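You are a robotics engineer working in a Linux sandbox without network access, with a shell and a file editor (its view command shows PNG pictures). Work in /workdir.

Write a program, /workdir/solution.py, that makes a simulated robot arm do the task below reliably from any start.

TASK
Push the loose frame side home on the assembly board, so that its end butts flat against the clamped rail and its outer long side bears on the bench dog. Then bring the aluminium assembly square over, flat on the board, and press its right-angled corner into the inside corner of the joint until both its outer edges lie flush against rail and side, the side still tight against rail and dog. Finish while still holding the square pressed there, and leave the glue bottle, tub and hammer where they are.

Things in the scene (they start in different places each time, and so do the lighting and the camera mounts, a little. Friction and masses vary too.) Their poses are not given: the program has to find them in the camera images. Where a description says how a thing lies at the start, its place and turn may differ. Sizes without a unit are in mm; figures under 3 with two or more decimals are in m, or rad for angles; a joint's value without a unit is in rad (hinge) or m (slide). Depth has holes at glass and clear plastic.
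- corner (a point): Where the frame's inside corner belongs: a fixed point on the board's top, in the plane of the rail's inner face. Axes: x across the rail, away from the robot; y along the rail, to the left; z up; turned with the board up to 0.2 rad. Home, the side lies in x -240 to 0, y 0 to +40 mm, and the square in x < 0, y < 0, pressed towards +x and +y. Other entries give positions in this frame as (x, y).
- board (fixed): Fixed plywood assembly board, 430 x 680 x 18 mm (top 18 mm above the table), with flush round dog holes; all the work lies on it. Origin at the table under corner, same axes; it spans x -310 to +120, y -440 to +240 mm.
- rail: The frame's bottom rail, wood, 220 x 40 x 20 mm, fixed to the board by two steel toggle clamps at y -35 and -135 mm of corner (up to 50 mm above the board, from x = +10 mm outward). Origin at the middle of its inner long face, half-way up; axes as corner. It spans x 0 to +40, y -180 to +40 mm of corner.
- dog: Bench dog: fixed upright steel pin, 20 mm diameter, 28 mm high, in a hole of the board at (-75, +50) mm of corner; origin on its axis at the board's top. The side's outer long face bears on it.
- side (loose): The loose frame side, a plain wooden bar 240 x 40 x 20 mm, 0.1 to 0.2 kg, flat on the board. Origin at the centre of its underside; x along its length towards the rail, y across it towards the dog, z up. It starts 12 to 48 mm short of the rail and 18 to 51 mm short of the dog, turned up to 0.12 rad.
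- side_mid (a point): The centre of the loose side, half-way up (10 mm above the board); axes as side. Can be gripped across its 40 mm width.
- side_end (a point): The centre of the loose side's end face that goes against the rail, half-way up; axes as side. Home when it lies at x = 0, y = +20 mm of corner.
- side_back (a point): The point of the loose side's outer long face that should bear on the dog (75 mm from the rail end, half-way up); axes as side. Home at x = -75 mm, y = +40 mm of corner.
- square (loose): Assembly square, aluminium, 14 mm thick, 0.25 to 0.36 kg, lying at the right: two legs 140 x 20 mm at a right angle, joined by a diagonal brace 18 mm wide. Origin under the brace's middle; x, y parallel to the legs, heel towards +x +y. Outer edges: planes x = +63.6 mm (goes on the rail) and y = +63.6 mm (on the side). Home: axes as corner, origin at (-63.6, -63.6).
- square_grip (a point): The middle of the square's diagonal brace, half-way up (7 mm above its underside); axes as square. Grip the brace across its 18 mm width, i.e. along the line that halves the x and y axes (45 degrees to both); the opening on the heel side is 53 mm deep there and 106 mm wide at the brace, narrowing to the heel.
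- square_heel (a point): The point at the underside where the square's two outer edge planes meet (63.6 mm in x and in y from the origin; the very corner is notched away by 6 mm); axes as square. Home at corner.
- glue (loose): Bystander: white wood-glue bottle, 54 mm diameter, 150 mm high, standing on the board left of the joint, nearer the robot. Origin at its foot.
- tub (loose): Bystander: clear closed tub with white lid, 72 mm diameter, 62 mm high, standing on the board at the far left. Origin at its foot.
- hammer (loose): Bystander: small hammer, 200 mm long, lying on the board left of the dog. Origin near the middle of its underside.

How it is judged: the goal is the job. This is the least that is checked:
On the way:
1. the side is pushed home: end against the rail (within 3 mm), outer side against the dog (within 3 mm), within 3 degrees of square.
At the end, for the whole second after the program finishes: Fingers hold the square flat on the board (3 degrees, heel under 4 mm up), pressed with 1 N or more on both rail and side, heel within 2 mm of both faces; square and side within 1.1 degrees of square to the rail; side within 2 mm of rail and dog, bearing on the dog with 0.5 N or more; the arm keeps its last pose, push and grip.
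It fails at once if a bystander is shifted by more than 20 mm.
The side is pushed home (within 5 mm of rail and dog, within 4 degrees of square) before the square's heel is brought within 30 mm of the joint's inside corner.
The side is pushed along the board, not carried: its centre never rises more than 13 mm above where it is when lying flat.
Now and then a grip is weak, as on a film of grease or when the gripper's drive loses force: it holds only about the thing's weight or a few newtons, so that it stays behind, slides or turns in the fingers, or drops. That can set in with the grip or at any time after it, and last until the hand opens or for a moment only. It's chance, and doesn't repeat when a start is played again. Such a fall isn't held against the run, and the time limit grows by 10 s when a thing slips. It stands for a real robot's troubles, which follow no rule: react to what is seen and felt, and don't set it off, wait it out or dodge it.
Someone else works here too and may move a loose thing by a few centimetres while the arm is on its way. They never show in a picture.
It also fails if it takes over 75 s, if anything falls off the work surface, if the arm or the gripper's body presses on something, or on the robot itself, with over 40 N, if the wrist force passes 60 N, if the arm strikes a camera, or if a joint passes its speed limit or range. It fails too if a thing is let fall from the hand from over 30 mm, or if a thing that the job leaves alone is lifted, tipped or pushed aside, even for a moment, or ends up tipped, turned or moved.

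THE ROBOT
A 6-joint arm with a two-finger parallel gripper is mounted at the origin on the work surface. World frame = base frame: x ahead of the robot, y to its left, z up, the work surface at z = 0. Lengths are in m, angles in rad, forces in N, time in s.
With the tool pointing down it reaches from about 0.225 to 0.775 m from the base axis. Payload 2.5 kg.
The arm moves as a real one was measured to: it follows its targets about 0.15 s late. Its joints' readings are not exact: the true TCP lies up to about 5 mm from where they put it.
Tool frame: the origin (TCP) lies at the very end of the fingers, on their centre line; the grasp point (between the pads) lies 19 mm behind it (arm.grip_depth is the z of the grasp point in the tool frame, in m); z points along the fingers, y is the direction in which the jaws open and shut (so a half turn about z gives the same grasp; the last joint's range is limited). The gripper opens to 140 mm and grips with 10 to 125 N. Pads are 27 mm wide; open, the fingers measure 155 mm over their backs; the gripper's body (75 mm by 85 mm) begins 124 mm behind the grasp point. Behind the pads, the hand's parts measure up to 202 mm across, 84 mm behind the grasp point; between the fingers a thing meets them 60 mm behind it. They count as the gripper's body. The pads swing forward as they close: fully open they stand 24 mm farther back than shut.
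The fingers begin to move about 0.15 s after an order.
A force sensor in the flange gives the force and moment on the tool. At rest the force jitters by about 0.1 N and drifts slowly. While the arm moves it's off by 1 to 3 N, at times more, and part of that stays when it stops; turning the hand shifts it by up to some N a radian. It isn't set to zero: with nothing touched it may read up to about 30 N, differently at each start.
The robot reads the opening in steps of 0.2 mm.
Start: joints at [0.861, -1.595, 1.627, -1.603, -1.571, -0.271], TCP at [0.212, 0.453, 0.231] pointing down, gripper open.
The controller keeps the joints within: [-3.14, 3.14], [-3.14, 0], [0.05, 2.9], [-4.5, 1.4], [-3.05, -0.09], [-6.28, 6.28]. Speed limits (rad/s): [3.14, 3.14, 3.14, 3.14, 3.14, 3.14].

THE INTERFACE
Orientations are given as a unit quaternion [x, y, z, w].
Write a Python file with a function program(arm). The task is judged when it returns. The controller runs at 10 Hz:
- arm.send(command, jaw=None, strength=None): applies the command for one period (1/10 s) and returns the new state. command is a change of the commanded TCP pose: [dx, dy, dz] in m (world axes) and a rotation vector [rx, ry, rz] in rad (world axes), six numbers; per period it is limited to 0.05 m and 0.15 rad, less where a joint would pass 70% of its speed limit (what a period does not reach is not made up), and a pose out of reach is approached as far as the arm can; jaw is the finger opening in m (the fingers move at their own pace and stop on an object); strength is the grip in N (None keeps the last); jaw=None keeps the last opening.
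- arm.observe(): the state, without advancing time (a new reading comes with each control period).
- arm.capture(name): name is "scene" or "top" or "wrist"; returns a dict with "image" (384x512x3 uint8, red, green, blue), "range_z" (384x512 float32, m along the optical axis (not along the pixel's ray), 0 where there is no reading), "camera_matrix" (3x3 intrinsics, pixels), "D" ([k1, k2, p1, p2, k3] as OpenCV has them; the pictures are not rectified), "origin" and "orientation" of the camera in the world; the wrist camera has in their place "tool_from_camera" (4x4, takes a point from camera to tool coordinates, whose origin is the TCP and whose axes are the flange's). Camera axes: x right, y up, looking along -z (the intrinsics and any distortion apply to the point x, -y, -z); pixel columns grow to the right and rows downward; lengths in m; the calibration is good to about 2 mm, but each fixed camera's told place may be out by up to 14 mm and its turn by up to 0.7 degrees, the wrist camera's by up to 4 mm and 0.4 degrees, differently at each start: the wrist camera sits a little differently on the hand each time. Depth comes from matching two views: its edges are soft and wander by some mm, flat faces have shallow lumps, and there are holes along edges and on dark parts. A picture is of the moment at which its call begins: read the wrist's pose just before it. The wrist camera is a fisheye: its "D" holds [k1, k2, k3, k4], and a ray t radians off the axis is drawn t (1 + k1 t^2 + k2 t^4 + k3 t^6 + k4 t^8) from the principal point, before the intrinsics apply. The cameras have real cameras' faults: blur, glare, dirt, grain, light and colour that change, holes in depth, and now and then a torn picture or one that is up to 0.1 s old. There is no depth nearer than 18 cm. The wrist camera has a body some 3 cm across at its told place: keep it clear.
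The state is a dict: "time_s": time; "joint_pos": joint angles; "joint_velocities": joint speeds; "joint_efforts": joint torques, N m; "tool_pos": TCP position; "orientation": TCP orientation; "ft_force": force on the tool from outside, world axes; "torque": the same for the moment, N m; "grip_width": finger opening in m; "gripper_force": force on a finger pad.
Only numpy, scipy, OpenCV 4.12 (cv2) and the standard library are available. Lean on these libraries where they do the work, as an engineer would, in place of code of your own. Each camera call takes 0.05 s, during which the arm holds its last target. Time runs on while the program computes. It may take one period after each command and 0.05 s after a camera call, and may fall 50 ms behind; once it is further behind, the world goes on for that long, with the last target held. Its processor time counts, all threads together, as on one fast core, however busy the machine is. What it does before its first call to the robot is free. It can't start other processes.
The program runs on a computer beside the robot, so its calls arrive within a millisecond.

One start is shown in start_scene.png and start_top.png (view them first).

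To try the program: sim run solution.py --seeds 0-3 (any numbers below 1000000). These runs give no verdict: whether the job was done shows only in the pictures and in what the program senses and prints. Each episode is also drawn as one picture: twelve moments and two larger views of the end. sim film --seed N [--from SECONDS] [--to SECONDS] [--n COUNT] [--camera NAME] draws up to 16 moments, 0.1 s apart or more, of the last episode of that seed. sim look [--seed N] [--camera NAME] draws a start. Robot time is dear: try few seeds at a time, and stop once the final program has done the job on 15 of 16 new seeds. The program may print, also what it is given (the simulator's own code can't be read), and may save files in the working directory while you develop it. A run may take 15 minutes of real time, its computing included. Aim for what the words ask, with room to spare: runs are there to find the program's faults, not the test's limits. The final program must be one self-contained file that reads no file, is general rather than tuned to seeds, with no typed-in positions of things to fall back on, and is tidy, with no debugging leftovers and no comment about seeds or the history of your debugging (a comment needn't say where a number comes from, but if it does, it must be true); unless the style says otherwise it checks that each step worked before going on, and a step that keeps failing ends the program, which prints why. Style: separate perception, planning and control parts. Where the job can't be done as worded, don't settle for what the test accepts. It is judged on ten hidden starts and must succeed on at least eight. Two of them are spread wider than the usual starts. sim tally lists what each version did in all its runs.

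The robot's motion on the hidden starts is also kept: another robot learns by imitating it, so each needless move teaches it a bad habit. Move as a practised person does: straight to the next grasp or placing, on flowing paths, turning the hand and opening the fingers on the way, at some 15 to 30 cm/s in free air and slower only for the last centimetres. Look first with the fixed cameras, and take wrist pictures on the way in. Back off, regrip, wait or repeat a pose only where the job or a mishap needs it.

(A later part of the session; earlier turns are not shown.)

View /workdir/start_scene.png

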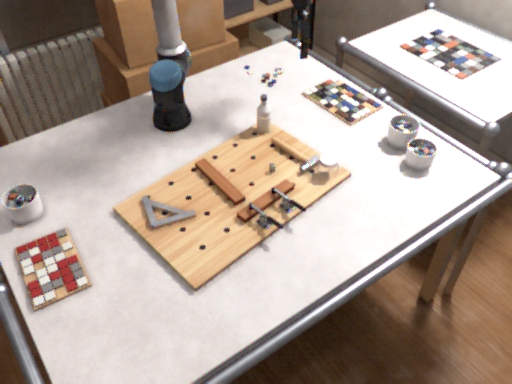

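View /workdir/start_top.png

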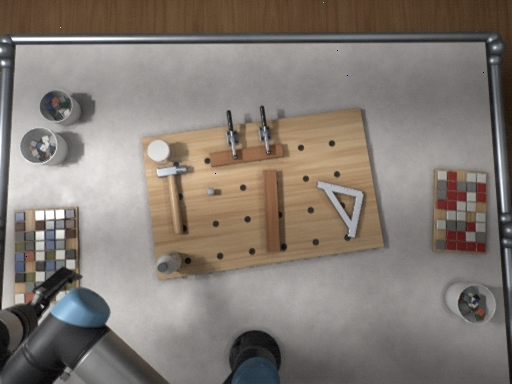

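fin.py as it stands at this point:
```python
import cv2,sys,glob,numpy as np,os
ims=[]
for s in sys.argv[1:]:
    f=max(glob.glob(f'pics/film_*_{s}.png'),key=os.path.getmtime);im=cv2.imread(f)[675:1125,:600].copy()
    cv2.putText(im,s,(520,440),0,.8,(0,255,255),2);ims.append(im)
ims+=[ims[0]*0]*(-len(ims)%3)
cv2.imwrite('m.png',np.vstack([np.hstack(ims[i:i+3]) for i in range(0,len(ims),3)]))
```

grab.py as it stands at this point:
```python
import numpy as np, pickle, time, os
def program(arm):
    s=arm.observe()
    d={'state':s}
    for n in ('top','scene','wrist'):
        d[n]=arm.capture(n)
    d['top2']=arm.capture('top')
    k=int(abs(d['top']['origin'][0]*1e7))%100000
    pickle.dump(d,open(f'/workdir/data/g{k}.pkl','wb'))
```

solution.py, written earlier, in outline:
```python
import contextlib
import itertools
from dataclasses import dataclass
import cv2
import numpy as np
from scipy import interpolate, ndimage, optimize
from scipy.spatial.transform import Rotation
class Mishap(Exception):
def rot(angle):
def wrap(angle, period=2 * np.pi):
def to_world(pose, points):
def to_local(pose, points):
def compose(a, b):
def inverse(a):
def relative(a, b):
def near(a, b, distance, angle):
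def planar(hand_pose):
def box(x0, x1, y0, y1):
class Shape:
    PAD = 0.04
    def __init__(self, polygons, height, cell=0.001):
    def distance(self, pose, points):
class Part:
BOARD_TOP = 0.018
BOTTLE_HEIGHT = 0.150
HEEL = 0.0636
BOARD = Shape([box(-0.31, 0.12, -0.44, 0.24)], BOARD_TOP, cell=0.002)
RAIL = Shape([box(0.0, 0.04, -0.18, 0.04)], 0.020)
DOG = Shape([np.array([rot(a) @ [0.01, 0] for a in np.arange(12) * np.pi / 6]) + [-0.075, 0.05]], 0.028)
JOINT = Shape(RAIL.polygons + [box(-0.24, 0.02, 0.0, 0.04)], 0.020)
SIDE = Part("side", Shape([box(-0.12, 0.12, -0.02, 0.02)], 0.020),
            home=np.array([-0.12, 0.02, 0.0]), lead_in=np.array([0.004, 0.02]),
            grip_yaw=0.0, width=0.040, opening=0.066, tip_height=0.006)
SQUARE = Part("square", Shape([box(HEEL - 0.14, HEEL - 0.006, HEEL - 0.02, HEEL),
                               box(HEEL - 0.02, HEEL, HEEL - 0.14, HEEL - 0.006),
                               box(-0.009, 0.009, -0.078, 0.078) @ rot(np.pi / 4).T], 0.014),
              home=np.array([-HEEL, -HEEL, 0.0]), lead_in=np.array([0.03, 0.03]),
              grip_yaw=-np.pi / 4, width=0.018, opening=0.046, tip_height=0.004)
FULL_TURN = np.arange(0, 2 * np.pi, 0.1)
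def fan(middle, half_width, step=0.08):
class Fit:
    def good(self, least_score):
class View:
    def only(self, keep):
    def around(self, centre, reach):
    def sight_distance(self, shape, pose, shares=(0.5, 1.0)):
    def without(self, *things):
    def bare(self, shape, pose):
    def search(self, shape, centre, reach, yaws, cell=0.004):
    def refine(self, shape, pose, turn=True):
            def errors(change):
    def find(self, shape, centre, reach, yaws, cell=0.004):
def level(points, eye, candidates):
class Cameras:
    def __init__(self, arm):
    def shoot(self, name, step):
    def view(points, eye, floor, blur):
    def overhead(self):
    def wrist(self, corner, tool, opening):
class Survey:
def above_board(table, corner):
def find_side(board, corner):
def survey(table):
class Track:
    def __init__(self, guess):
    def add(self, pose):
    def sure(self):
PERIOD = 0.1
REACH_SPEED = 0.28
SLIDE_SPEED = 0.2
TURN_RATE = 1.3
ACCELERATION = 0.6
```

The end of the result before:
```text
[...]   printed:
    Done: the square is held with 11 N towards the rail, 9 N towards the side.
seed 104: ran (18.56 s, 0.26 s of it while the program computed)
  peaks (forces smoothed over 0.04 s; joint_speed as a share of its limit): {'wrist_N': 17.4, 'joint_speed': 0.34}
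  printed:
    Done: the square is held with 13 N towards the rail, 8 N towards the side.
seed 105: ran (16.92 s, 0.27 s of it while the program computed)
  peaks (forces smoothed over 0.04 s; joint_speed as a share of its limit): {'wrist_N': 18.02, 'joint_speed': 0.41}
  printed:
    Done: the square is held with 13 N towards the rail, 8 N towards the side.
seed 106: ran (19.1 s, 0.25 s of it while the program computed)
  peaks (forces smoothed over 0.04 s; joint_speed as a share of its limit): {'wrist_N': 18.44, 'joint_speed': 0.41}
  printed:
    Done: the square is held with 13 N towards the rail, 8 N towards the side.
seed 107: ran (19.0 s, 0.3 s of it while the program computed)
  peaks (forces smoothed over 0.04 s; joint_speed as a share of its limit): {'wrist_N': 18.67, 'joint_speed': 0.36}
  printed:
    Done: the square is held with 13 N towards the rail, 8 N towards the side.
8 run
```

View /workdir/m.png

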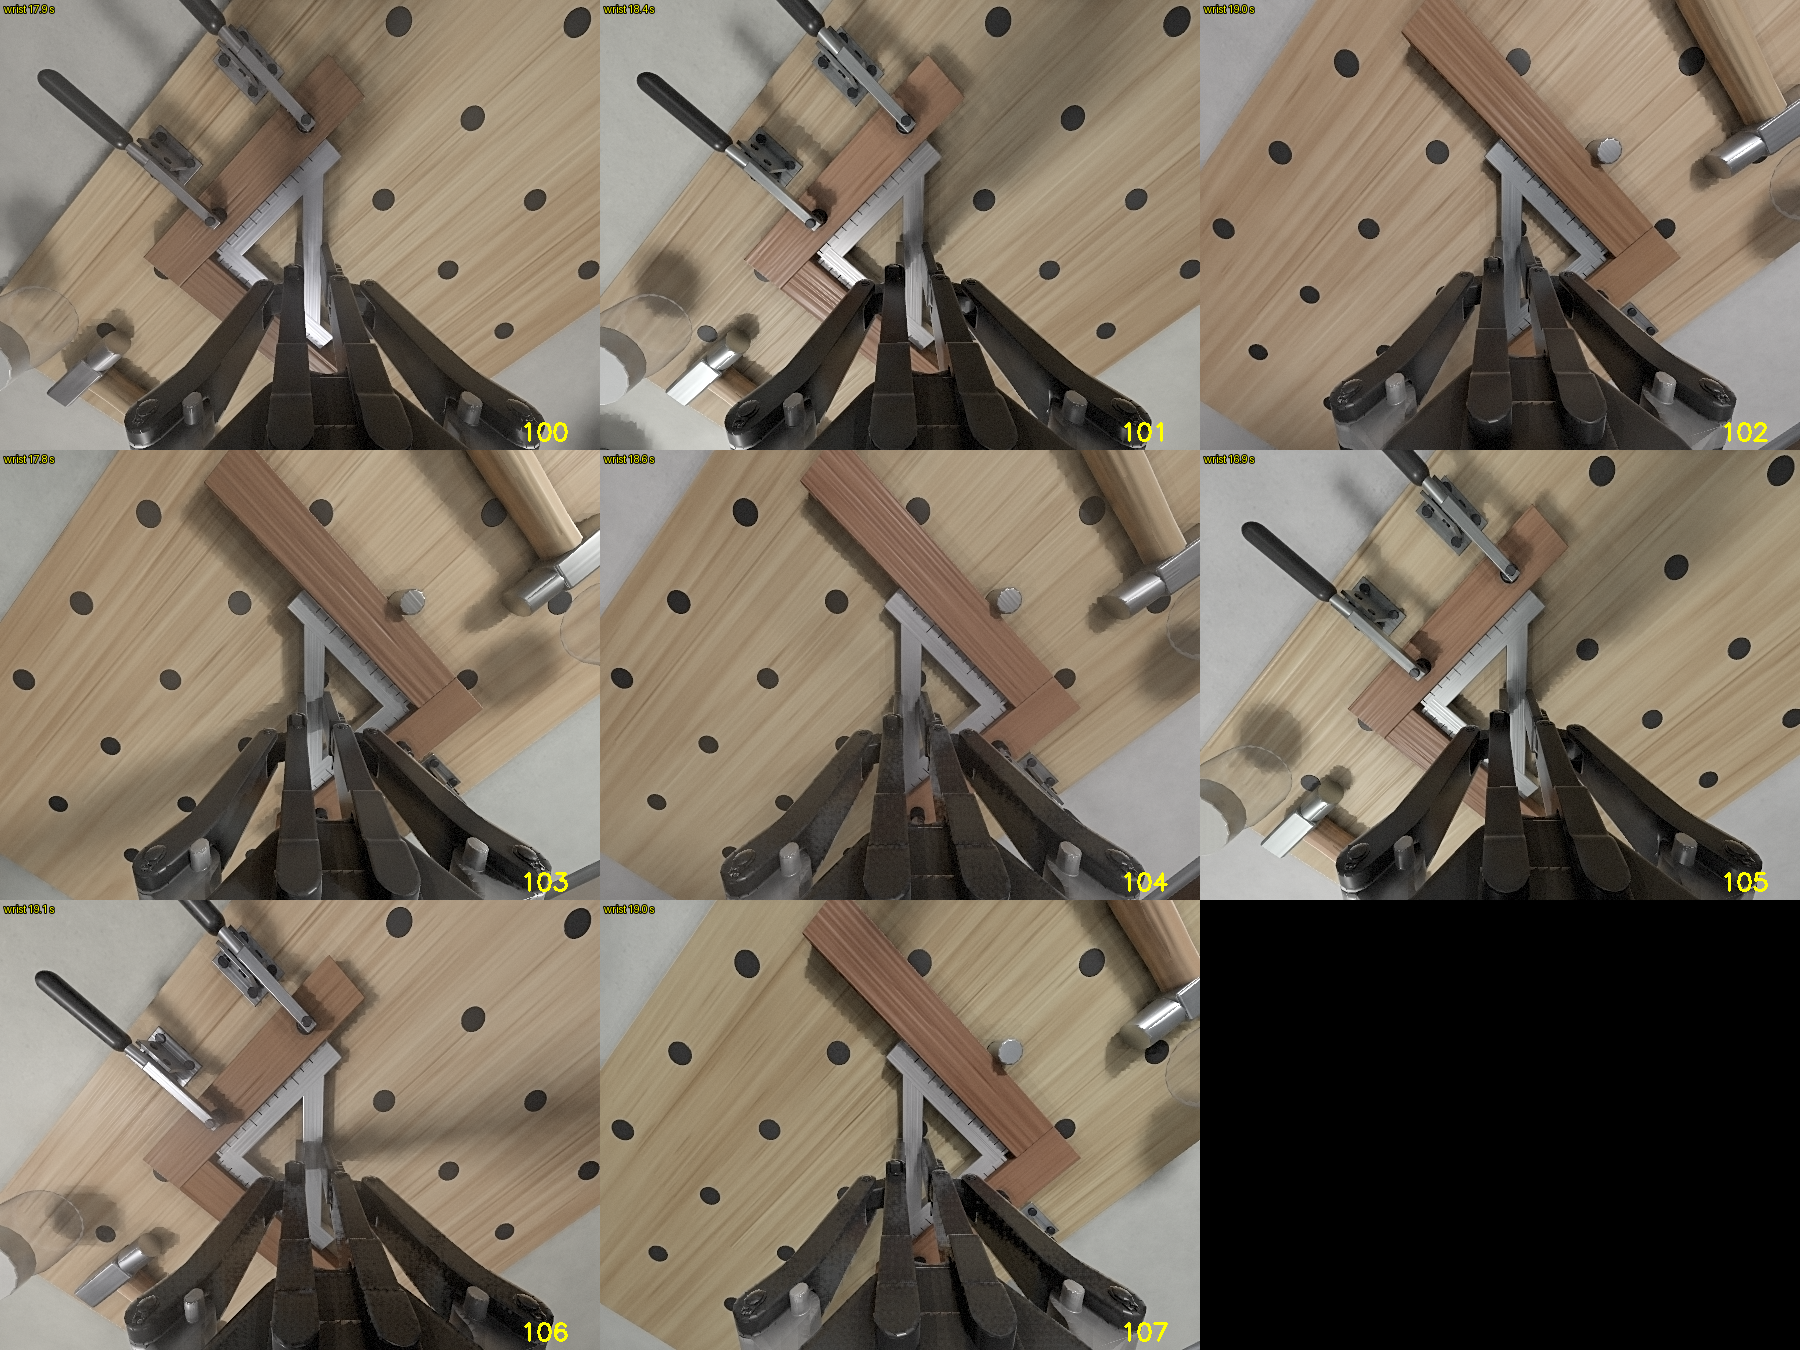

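```bash
cd /workdir; sim run solution.py --seeds 108-115 | grep -v drawn; python3 fin.py 108 109 110 111 112 113 114 115; sim tally | tail -8
```

View /workdir/m.png

```text
seed 108: ran (19.93 s, 0.28 s of it while the program computed)
  peaks (forces smoothed over 0.04 s; joint_speed as a share of its limit): {'wrist_N': 17.18, 'joint_speed': 0.34}
  printed:
    Done: the square is held with 11 N towards the rail, 8 N towards the side.
seed 109: ran (19.14 s, 0.29 s of it while the program computed)
  peaks (forces smoothed over 0.04 s; joint_speed as a share of its limit): {'wrist_N': 18.05, 'joint_speed': 0.36}
  printed:
    Done: the square is held with 13 N towards the rail, 8 N towards the side.
seed 110: ran (2.76 s, 1.21 s of it while the program computed)
  peaks (forces smoothed over 0.04 s; joint_speed as a share of its limit): {'wrist_N': 0.02, 'joint_speed': 0.0}
  printed:
    Stopped: the side is not to be seen.
seed 111: ran (18.07 s, 0.27 s of it while the program computed)
  peaks (forces smoothed over 0.04 s; joint_speed as a share of its limit): {'wrist_N': 17.6, 'joint_speed': 0.31}
  printed:
    Done: the square is held with 11 N towards the rail, 9 N towards the side.
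seed 112: ran (17.17 s, 0.28 s of it while the program computed)
  peaks (forces smoothed over 0.04 s; joint_speed as a share of its limit): {'wrist_N': 19.22, 'joint_speed': 0.18}
  printed:
    Done: the square is held with 13 N towards the rail, 8 N towards the side.
seed 113: ran (17.02 s, 0.27 s of it while the program computed)
  peaks (forces smoothed over 0.04 s; joint_speed as a share of its limit): {'wrist_N': 17.93, 'joint_speed': 0.19}
  printed:
    Done: the square is held with 13 N towards the rail, 8 N towards the side.
seed 114: ran (20.23 s, 0.43 s of it while the program computed)
  peaks (forces smoothed over 0.04 s; joint_speed as a share of its limit): {'wrist_N': 18.16, 'joint_speed': 0.4}
  printed:
    Done: the square is held with 13 N towards the rail, 8 N towards the side.
seed 115: ran (18.23 s, 0.28 s of it while the program computed)
  peaks (forces smoothed over 0.04 s; joint_speed as a share of its limit): {'wrist_N': 17.44, 'joint_speed': 0.35}
  printed:
    Done: the square is held with 13 N towards the rail, 8 N towards the side.
8 run
version 4, dev.py: 2 runs, on seeds 0-1; peak wrist force 17 N, highest fall 0 mm, largest shift of a thing to be left alone 0 mm
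version 5, dev.py: 6 runs, on seeds 2-7; peak wrist force 18 N, highest fall 0 mm, largest shift of a thing to be left alone 0 mm
version 6, dev.py: 8 runs, on seeds 10-17; peak wrist force 19 N, highest fall 0 mm, largest shift of a thing to be left alone 0 mm
version 7, devA.py: 1 runs, on seeds 20; peak wrist force 19 N, highest fall 0 mm, largest shift of a thing to be left alone 0 mm
version 8, devB.py: 1 runs, on seeds 21; peak wrist force 18 N, highest fall 0 mm, largest shift of a thing to be left alone 0 mm
version 9, devC.py: 1 runs, on seeds 22; peak wrist force 17 N, highest fall 0 mm, largest shift of a thing to be left alone 0 mm
version 10, devC.py: 1 runs, on seeds 22; peak wrist force 17 N, highest fall 0 mm, largest shift of a thing to be left alone 0 mm
version 11, solution.py as it stands: 16 runs, on seeds 100-115; peak wrist force 19 N, highest fall 0 mm, largest shift of a thing to be left alone 0 mm
Traceback (most recent call last):
  File "/workdir/fin.py", line 4, in <module>
    f=max(glob.glob(f'pics/film_*_{s}.png'),key=os.path.getmtime);im=cv2.imread(f)[675:1125,:600].copy()
ValueError: max() iterable argument is empty
```

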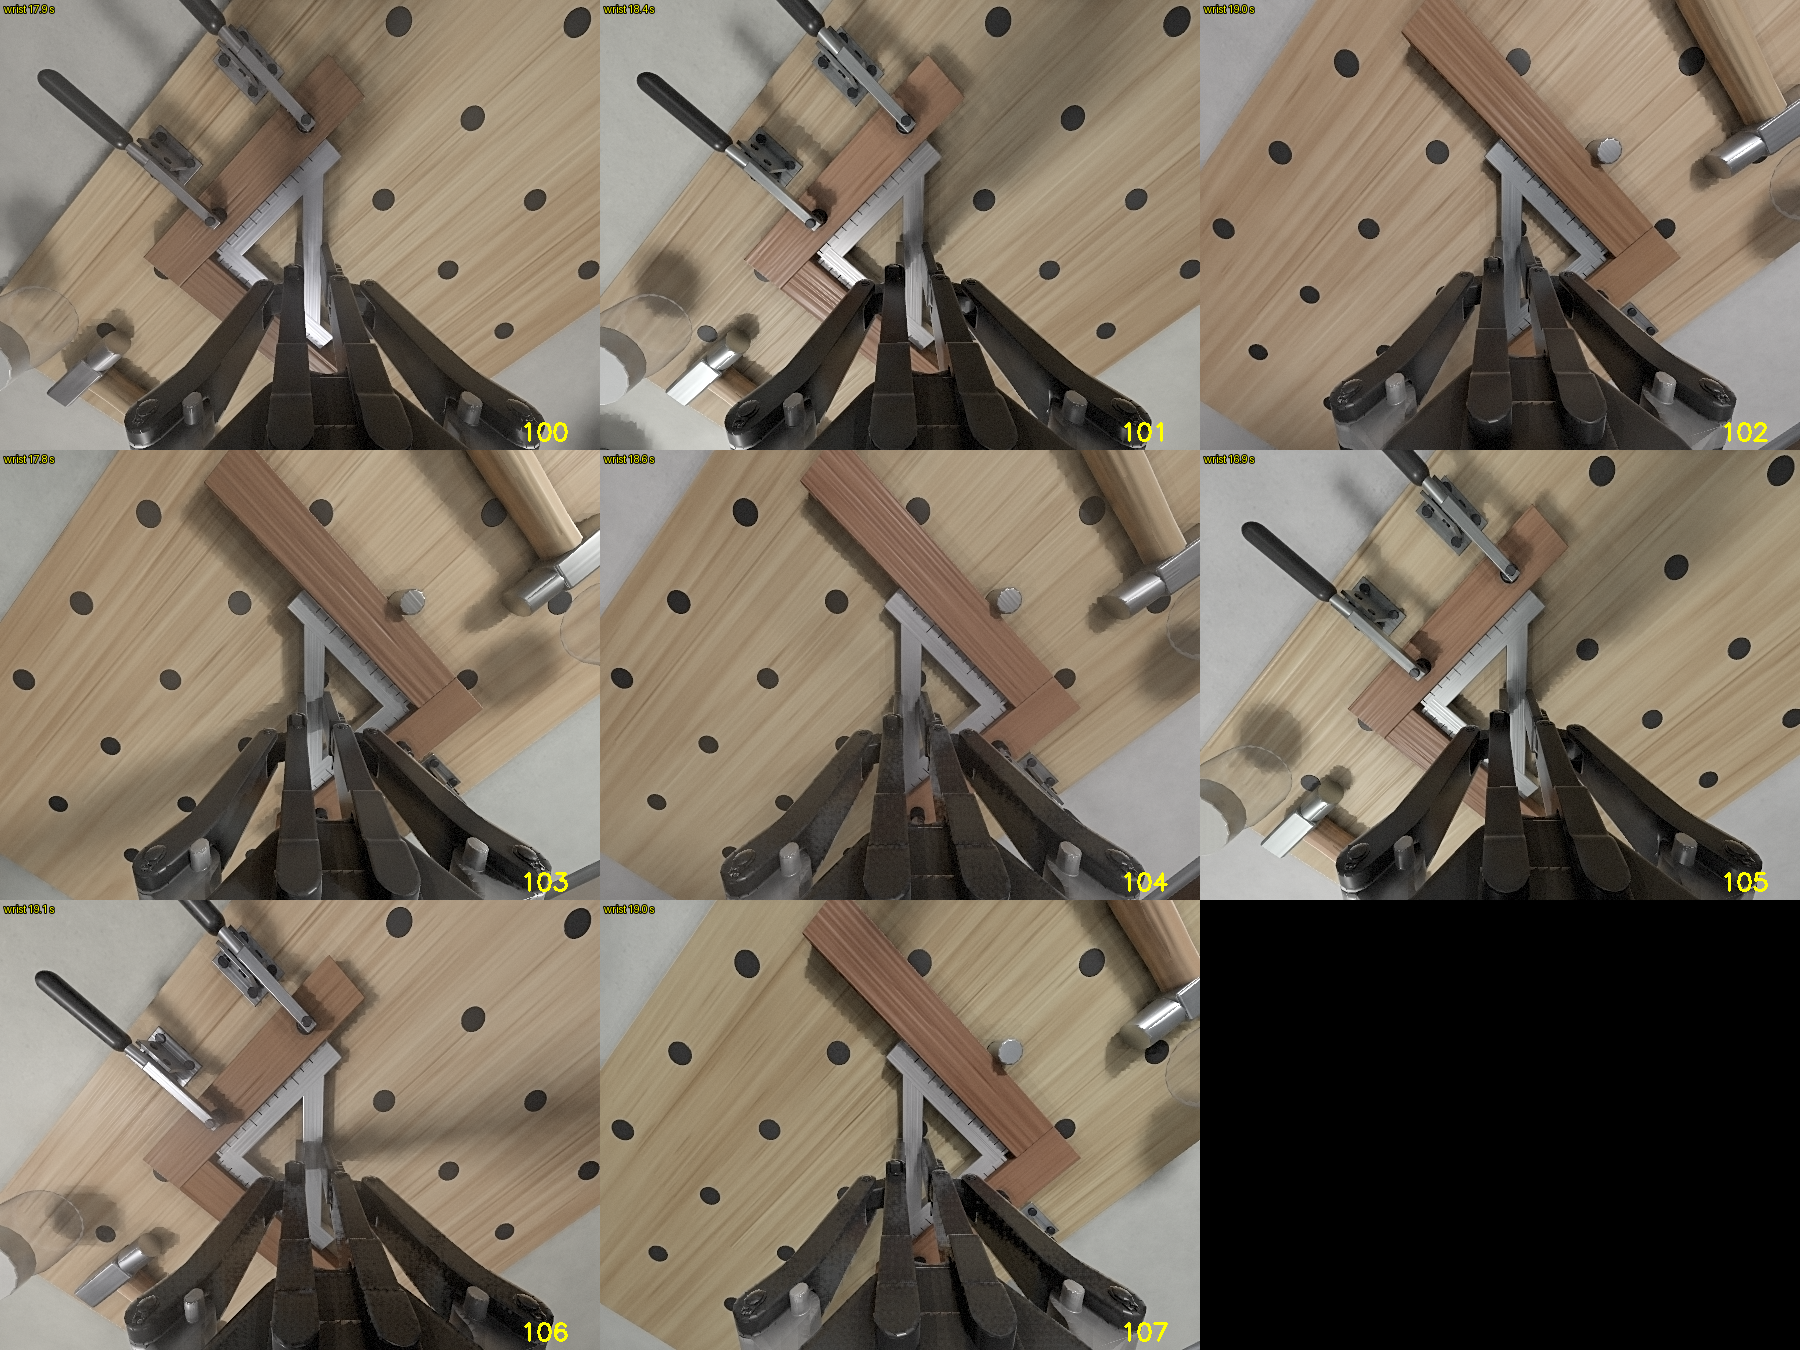

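```bash
cd /workdir; python3 fin.py 108 109 111 112 113 114 115; mkdir -p old; mv data/* old/; sim run grab.py --seeds 110 | tail -1; cat > t7.py <<'E'
from solution import *
import pickle,glob
d=pickle.load(open(glob.glob('data/*.pkl')[0],'rb'));rows=[]
for k in('top','top2','scene'):
    class A:
        def observe(s):return d['state']
        def capture(s,n):return d[k]
    P,valid,eye=Cameras(A()).shoot('top',1)
    Q,fl=level(P,eye,valid.ravel()&(P[:,0]>.1)&(np.hypot(*P[:,:2].T)<1)&(abs(P[:,2])<.05))
    col=cv2.applyColorMap(np.uint8(np.clip((Q[:,2].reshape(384,512)+.005)/.055,0,1)*255),cv2.COLORMAP_TURBO);col[~valid]=0
    rows.append(np.hstack([d[k]['image'][...,::-1],col]))
    t=Cameras(A()).overhead();low=t.only(t.height<.06);o=low.find(BOARD,np.median(low.xy,0),.45,fan(0,.5,.04),cell=.008);print(k,fl,o)
    c=t.only(t.height<.026).refine(BOARD,o.pose)[0];f=find_side(above_board(t,c),c);print(c,f,relative(c,f.pose))
cv2.imwrite('m2.png',cv2.resize(np.vstack(rows),None,fx=1.4,fy=1.4))
E
python3 t7.py
```

View /workdir/m2.png

View /workdir/m.png

```text
1 run
top -0.003322528691157789 Fit(pose=array([0.59284562, 0.01771887, 0.00390069]), score=0.7375279552204359, misfit=np.float64(0.2130719019131334))
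[0.59268302 0.01757937 0.00439997] Fit(pose=array([ 0.46021401, -0.21873398, -0.3321225 ]), score=0.1885962902885289, misfit=np.float64(0.5200248754474242)) [-0.13350749 -0.23572821 -0.33652247]
top2 -0.0034174470765440113 Fit(pose=array([0.59303956, 0.01773262, 0.00535617]), score=0.7311713582737196, misfit=np.float64(0.20216721349626765))
[0.59293891 0.01768819 0.00519732] Fit(pose=array([ 0.46048517, -0.21843914, -0.34697321]), score=0.1816251104808727, misfit=np.float64(0.53253466048936)) [-0.13367918 -0.23543574 -0.35217053]
scene -0.009628223479958287 Fit(pose=array([ 0.60400116,  0.02059511, -0.00566154]), score=0.5441742283708223, misfit=np.float64(0.27558816888850773))
[ 0.60396343  0.02023037 -0.0057174 ] Fit(pose=array([ 0.47500495, -0.26498816,  0.33135503]), score=0.19233863739639778, misfit=np.float64(0.5775387717083229)) [-0.12732567 -0.28595118  0.33707243]
```

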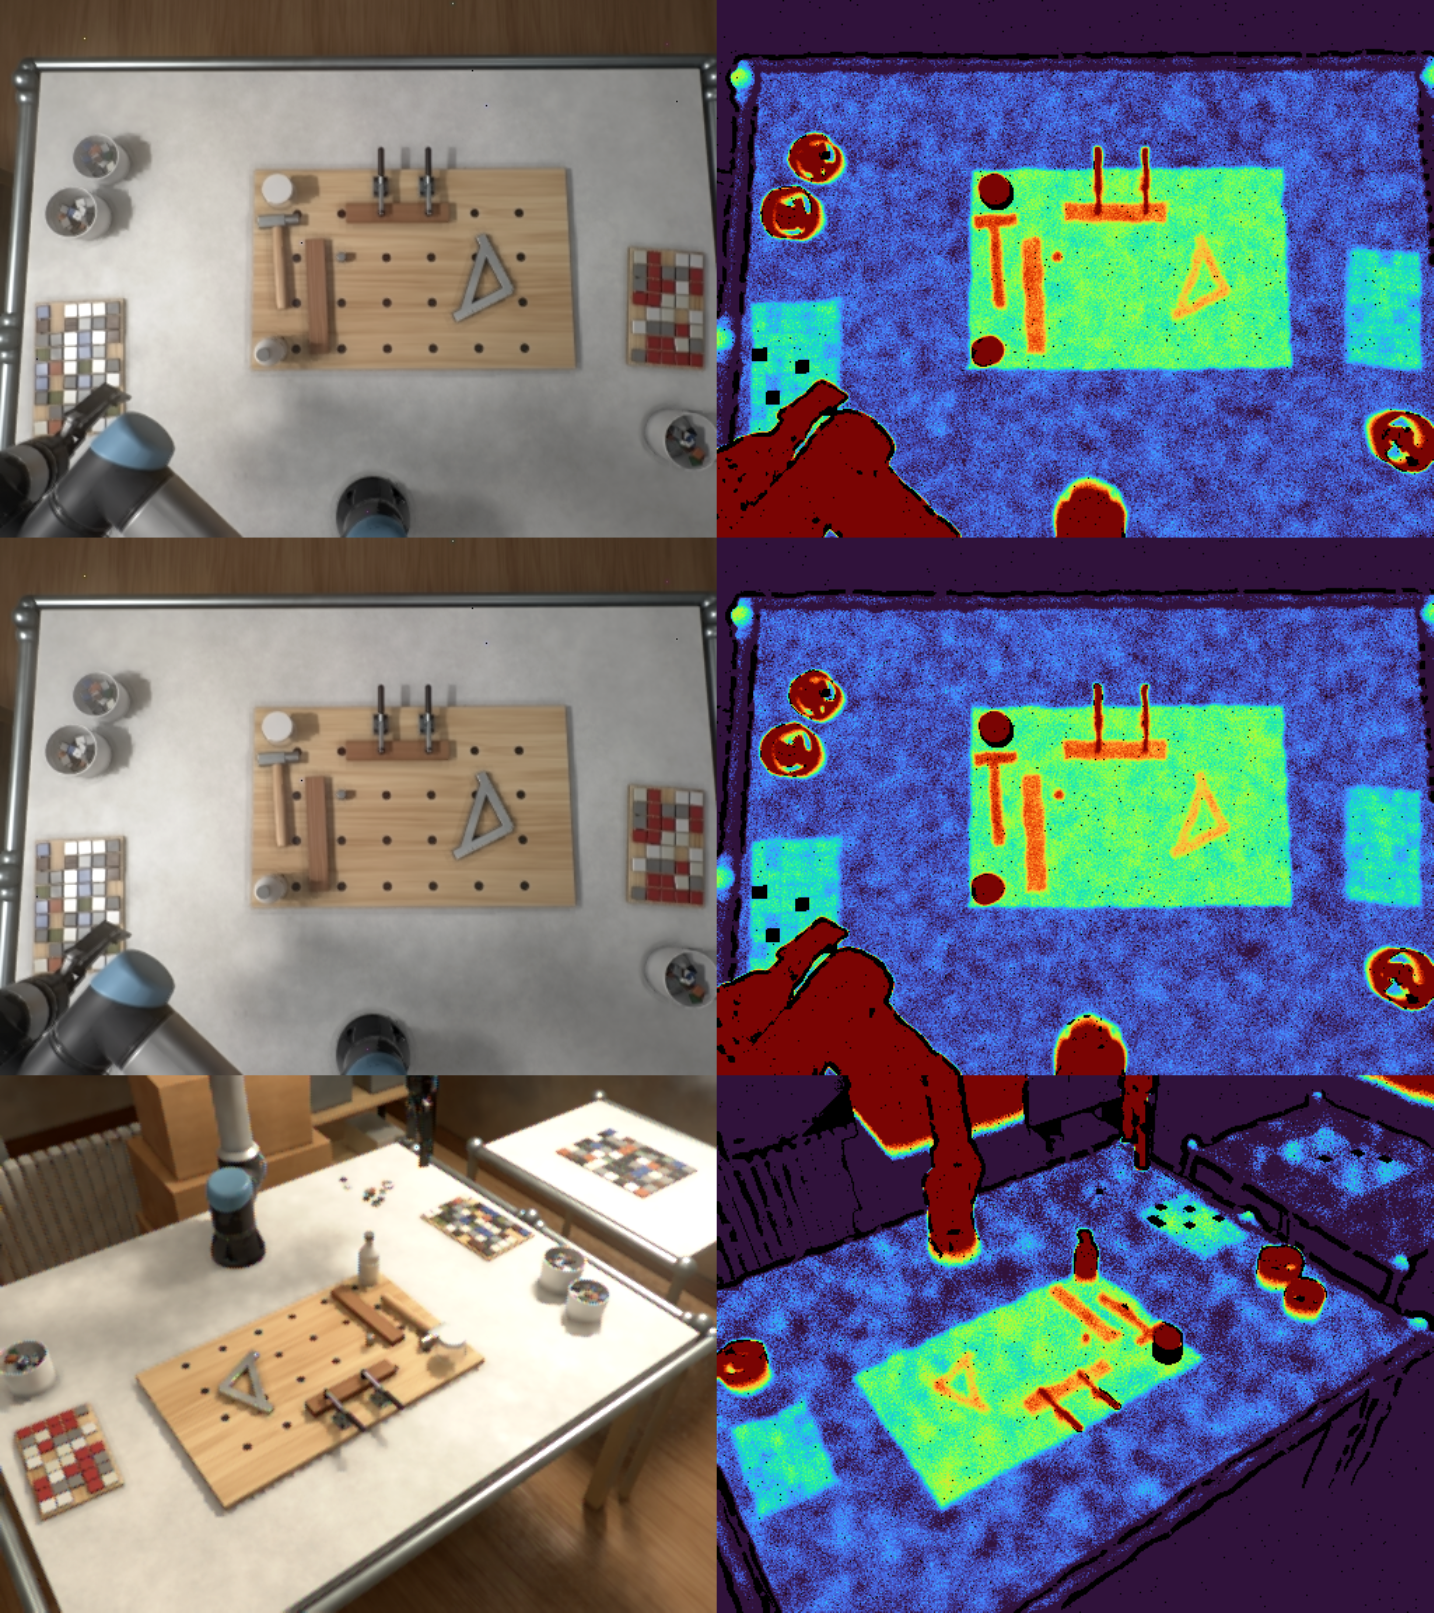

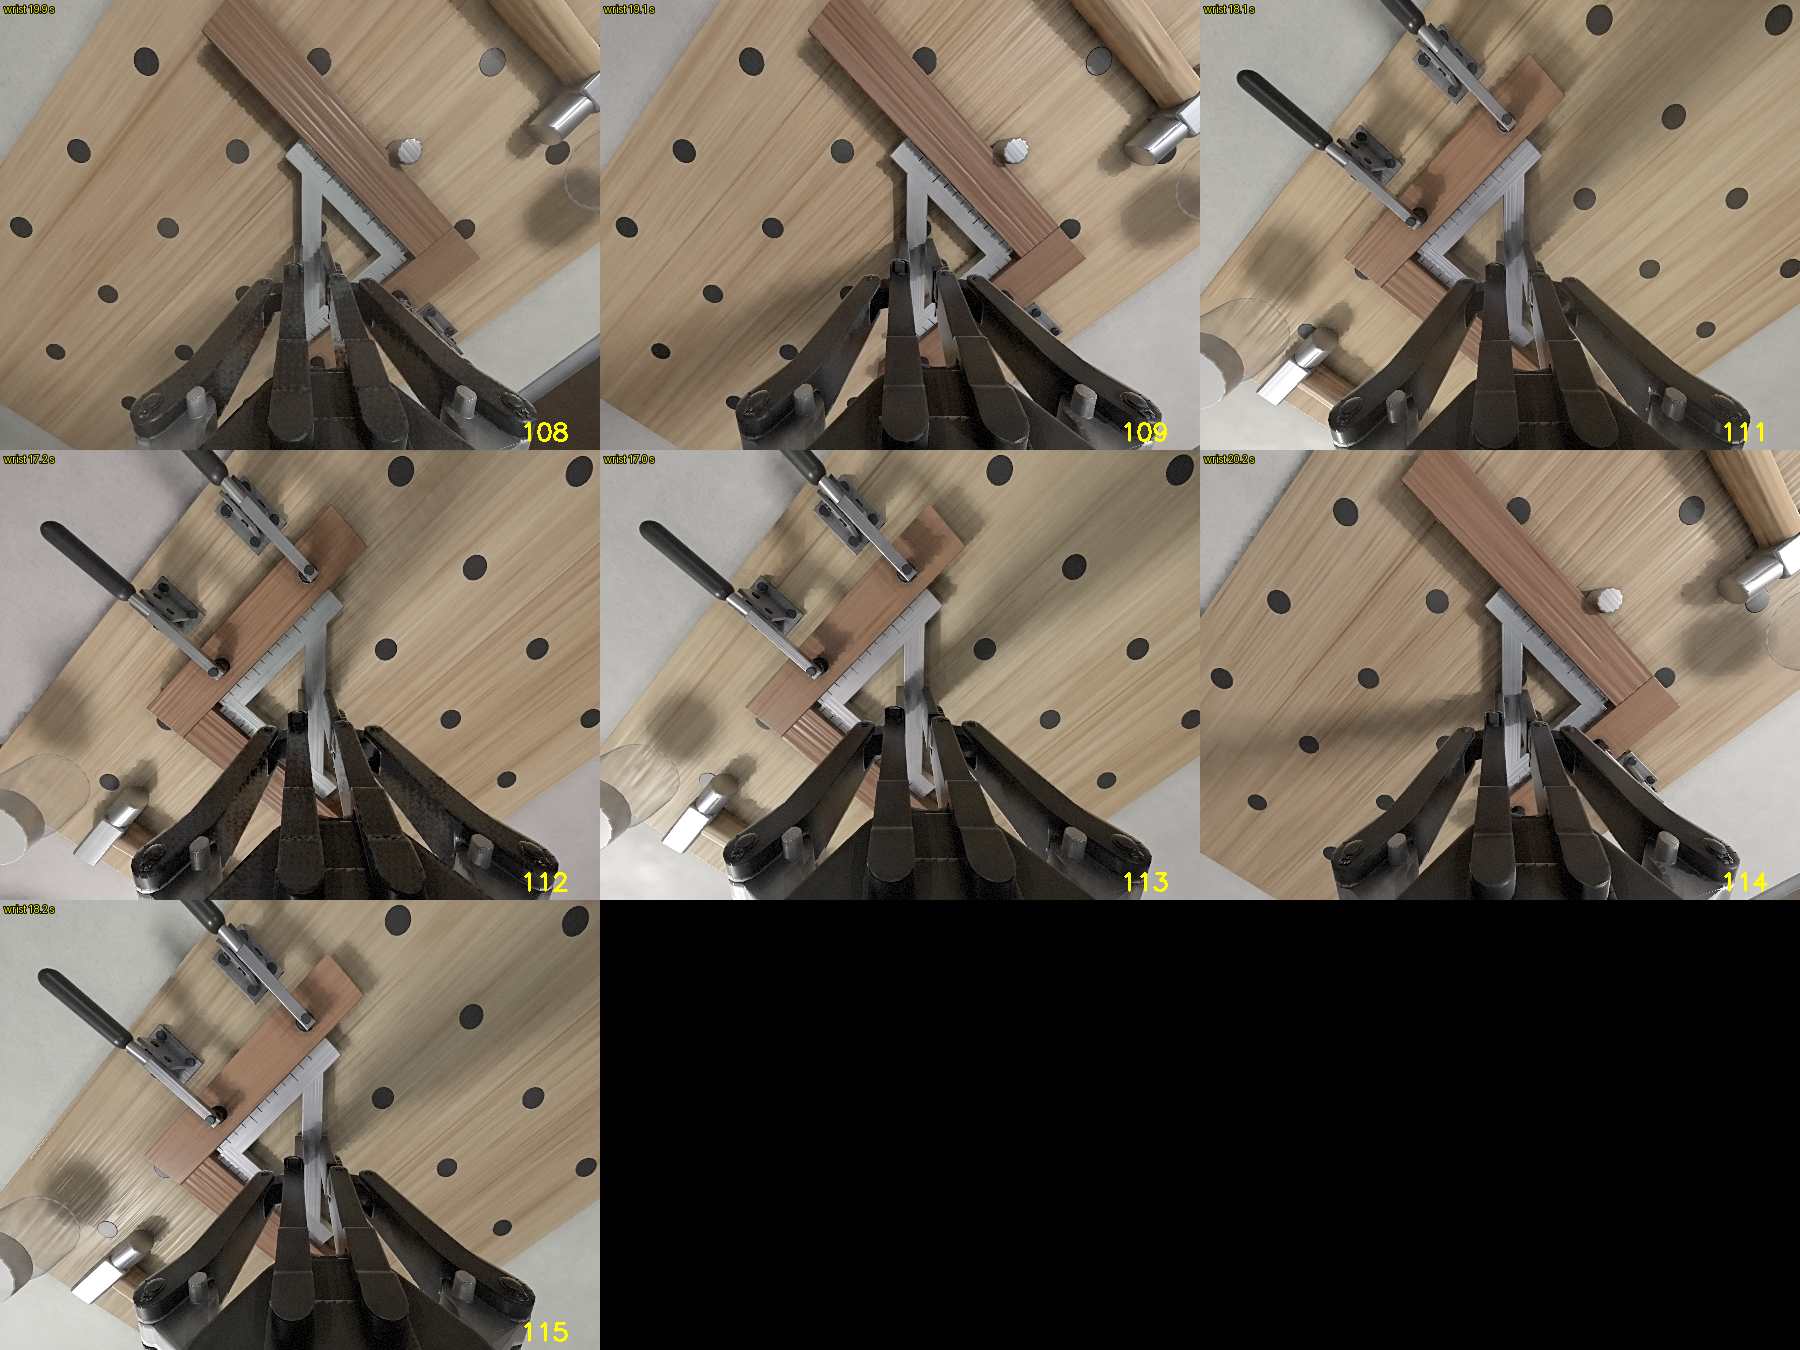

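```bash
cd /workdir; time (for s in $(seq 200 295); do echo $s; done | xargs -P 4 -I{} sim look --seed {} --camera top >/dev/null); python3 -c "
import cv2,numpy as np
for k,(a,b) in enumerate(((200,248),(248,296))):
    ims=[]
    for s in range(a,b):
        im=cv2.resize(cv2.imread(f'pics/look_{s}.png')[60:300,105:435],(248,180),interpolation=cv2.INTER_AREA);cv2.putText(im,str(s),(2,14),0,.5,(0,0,255),1);ims.append(im)
    cv2.imwrite(['m.png','m2.png'][k],np.vstack([np.hstack(ims[i:i+8]) for i in range(0,48,8)]))
"
```

View /workdir/m.png

View /workdir/m2.png

```text

real	0m44.219s
user	0m2.382s
sys	0m0.625s
[ WARN:0@0.007] global loadsave.cpp:275 findDecoder imread_('pics/look_200.png'): can't open/read file: check file path/integrity
Traceback (most recent call last):
  File "<string>", line 6, in <module>
    im=cv2.resize(cv2.imread(f'pics/look_{s}.png')[60:300,105:435],(248,180),interpolation=cv2.INTER_AREA);cv2.putText(im,str(s),(2,14),0,.5,(0,0,255),1);ims.append(im)
                  ~~~~~~~~~~~~~~~~~~~~~~~~~~~~~~~~^^^^^^^^^^^^^^^^
TypeError: 'NoneType' object is not subscriptable
```

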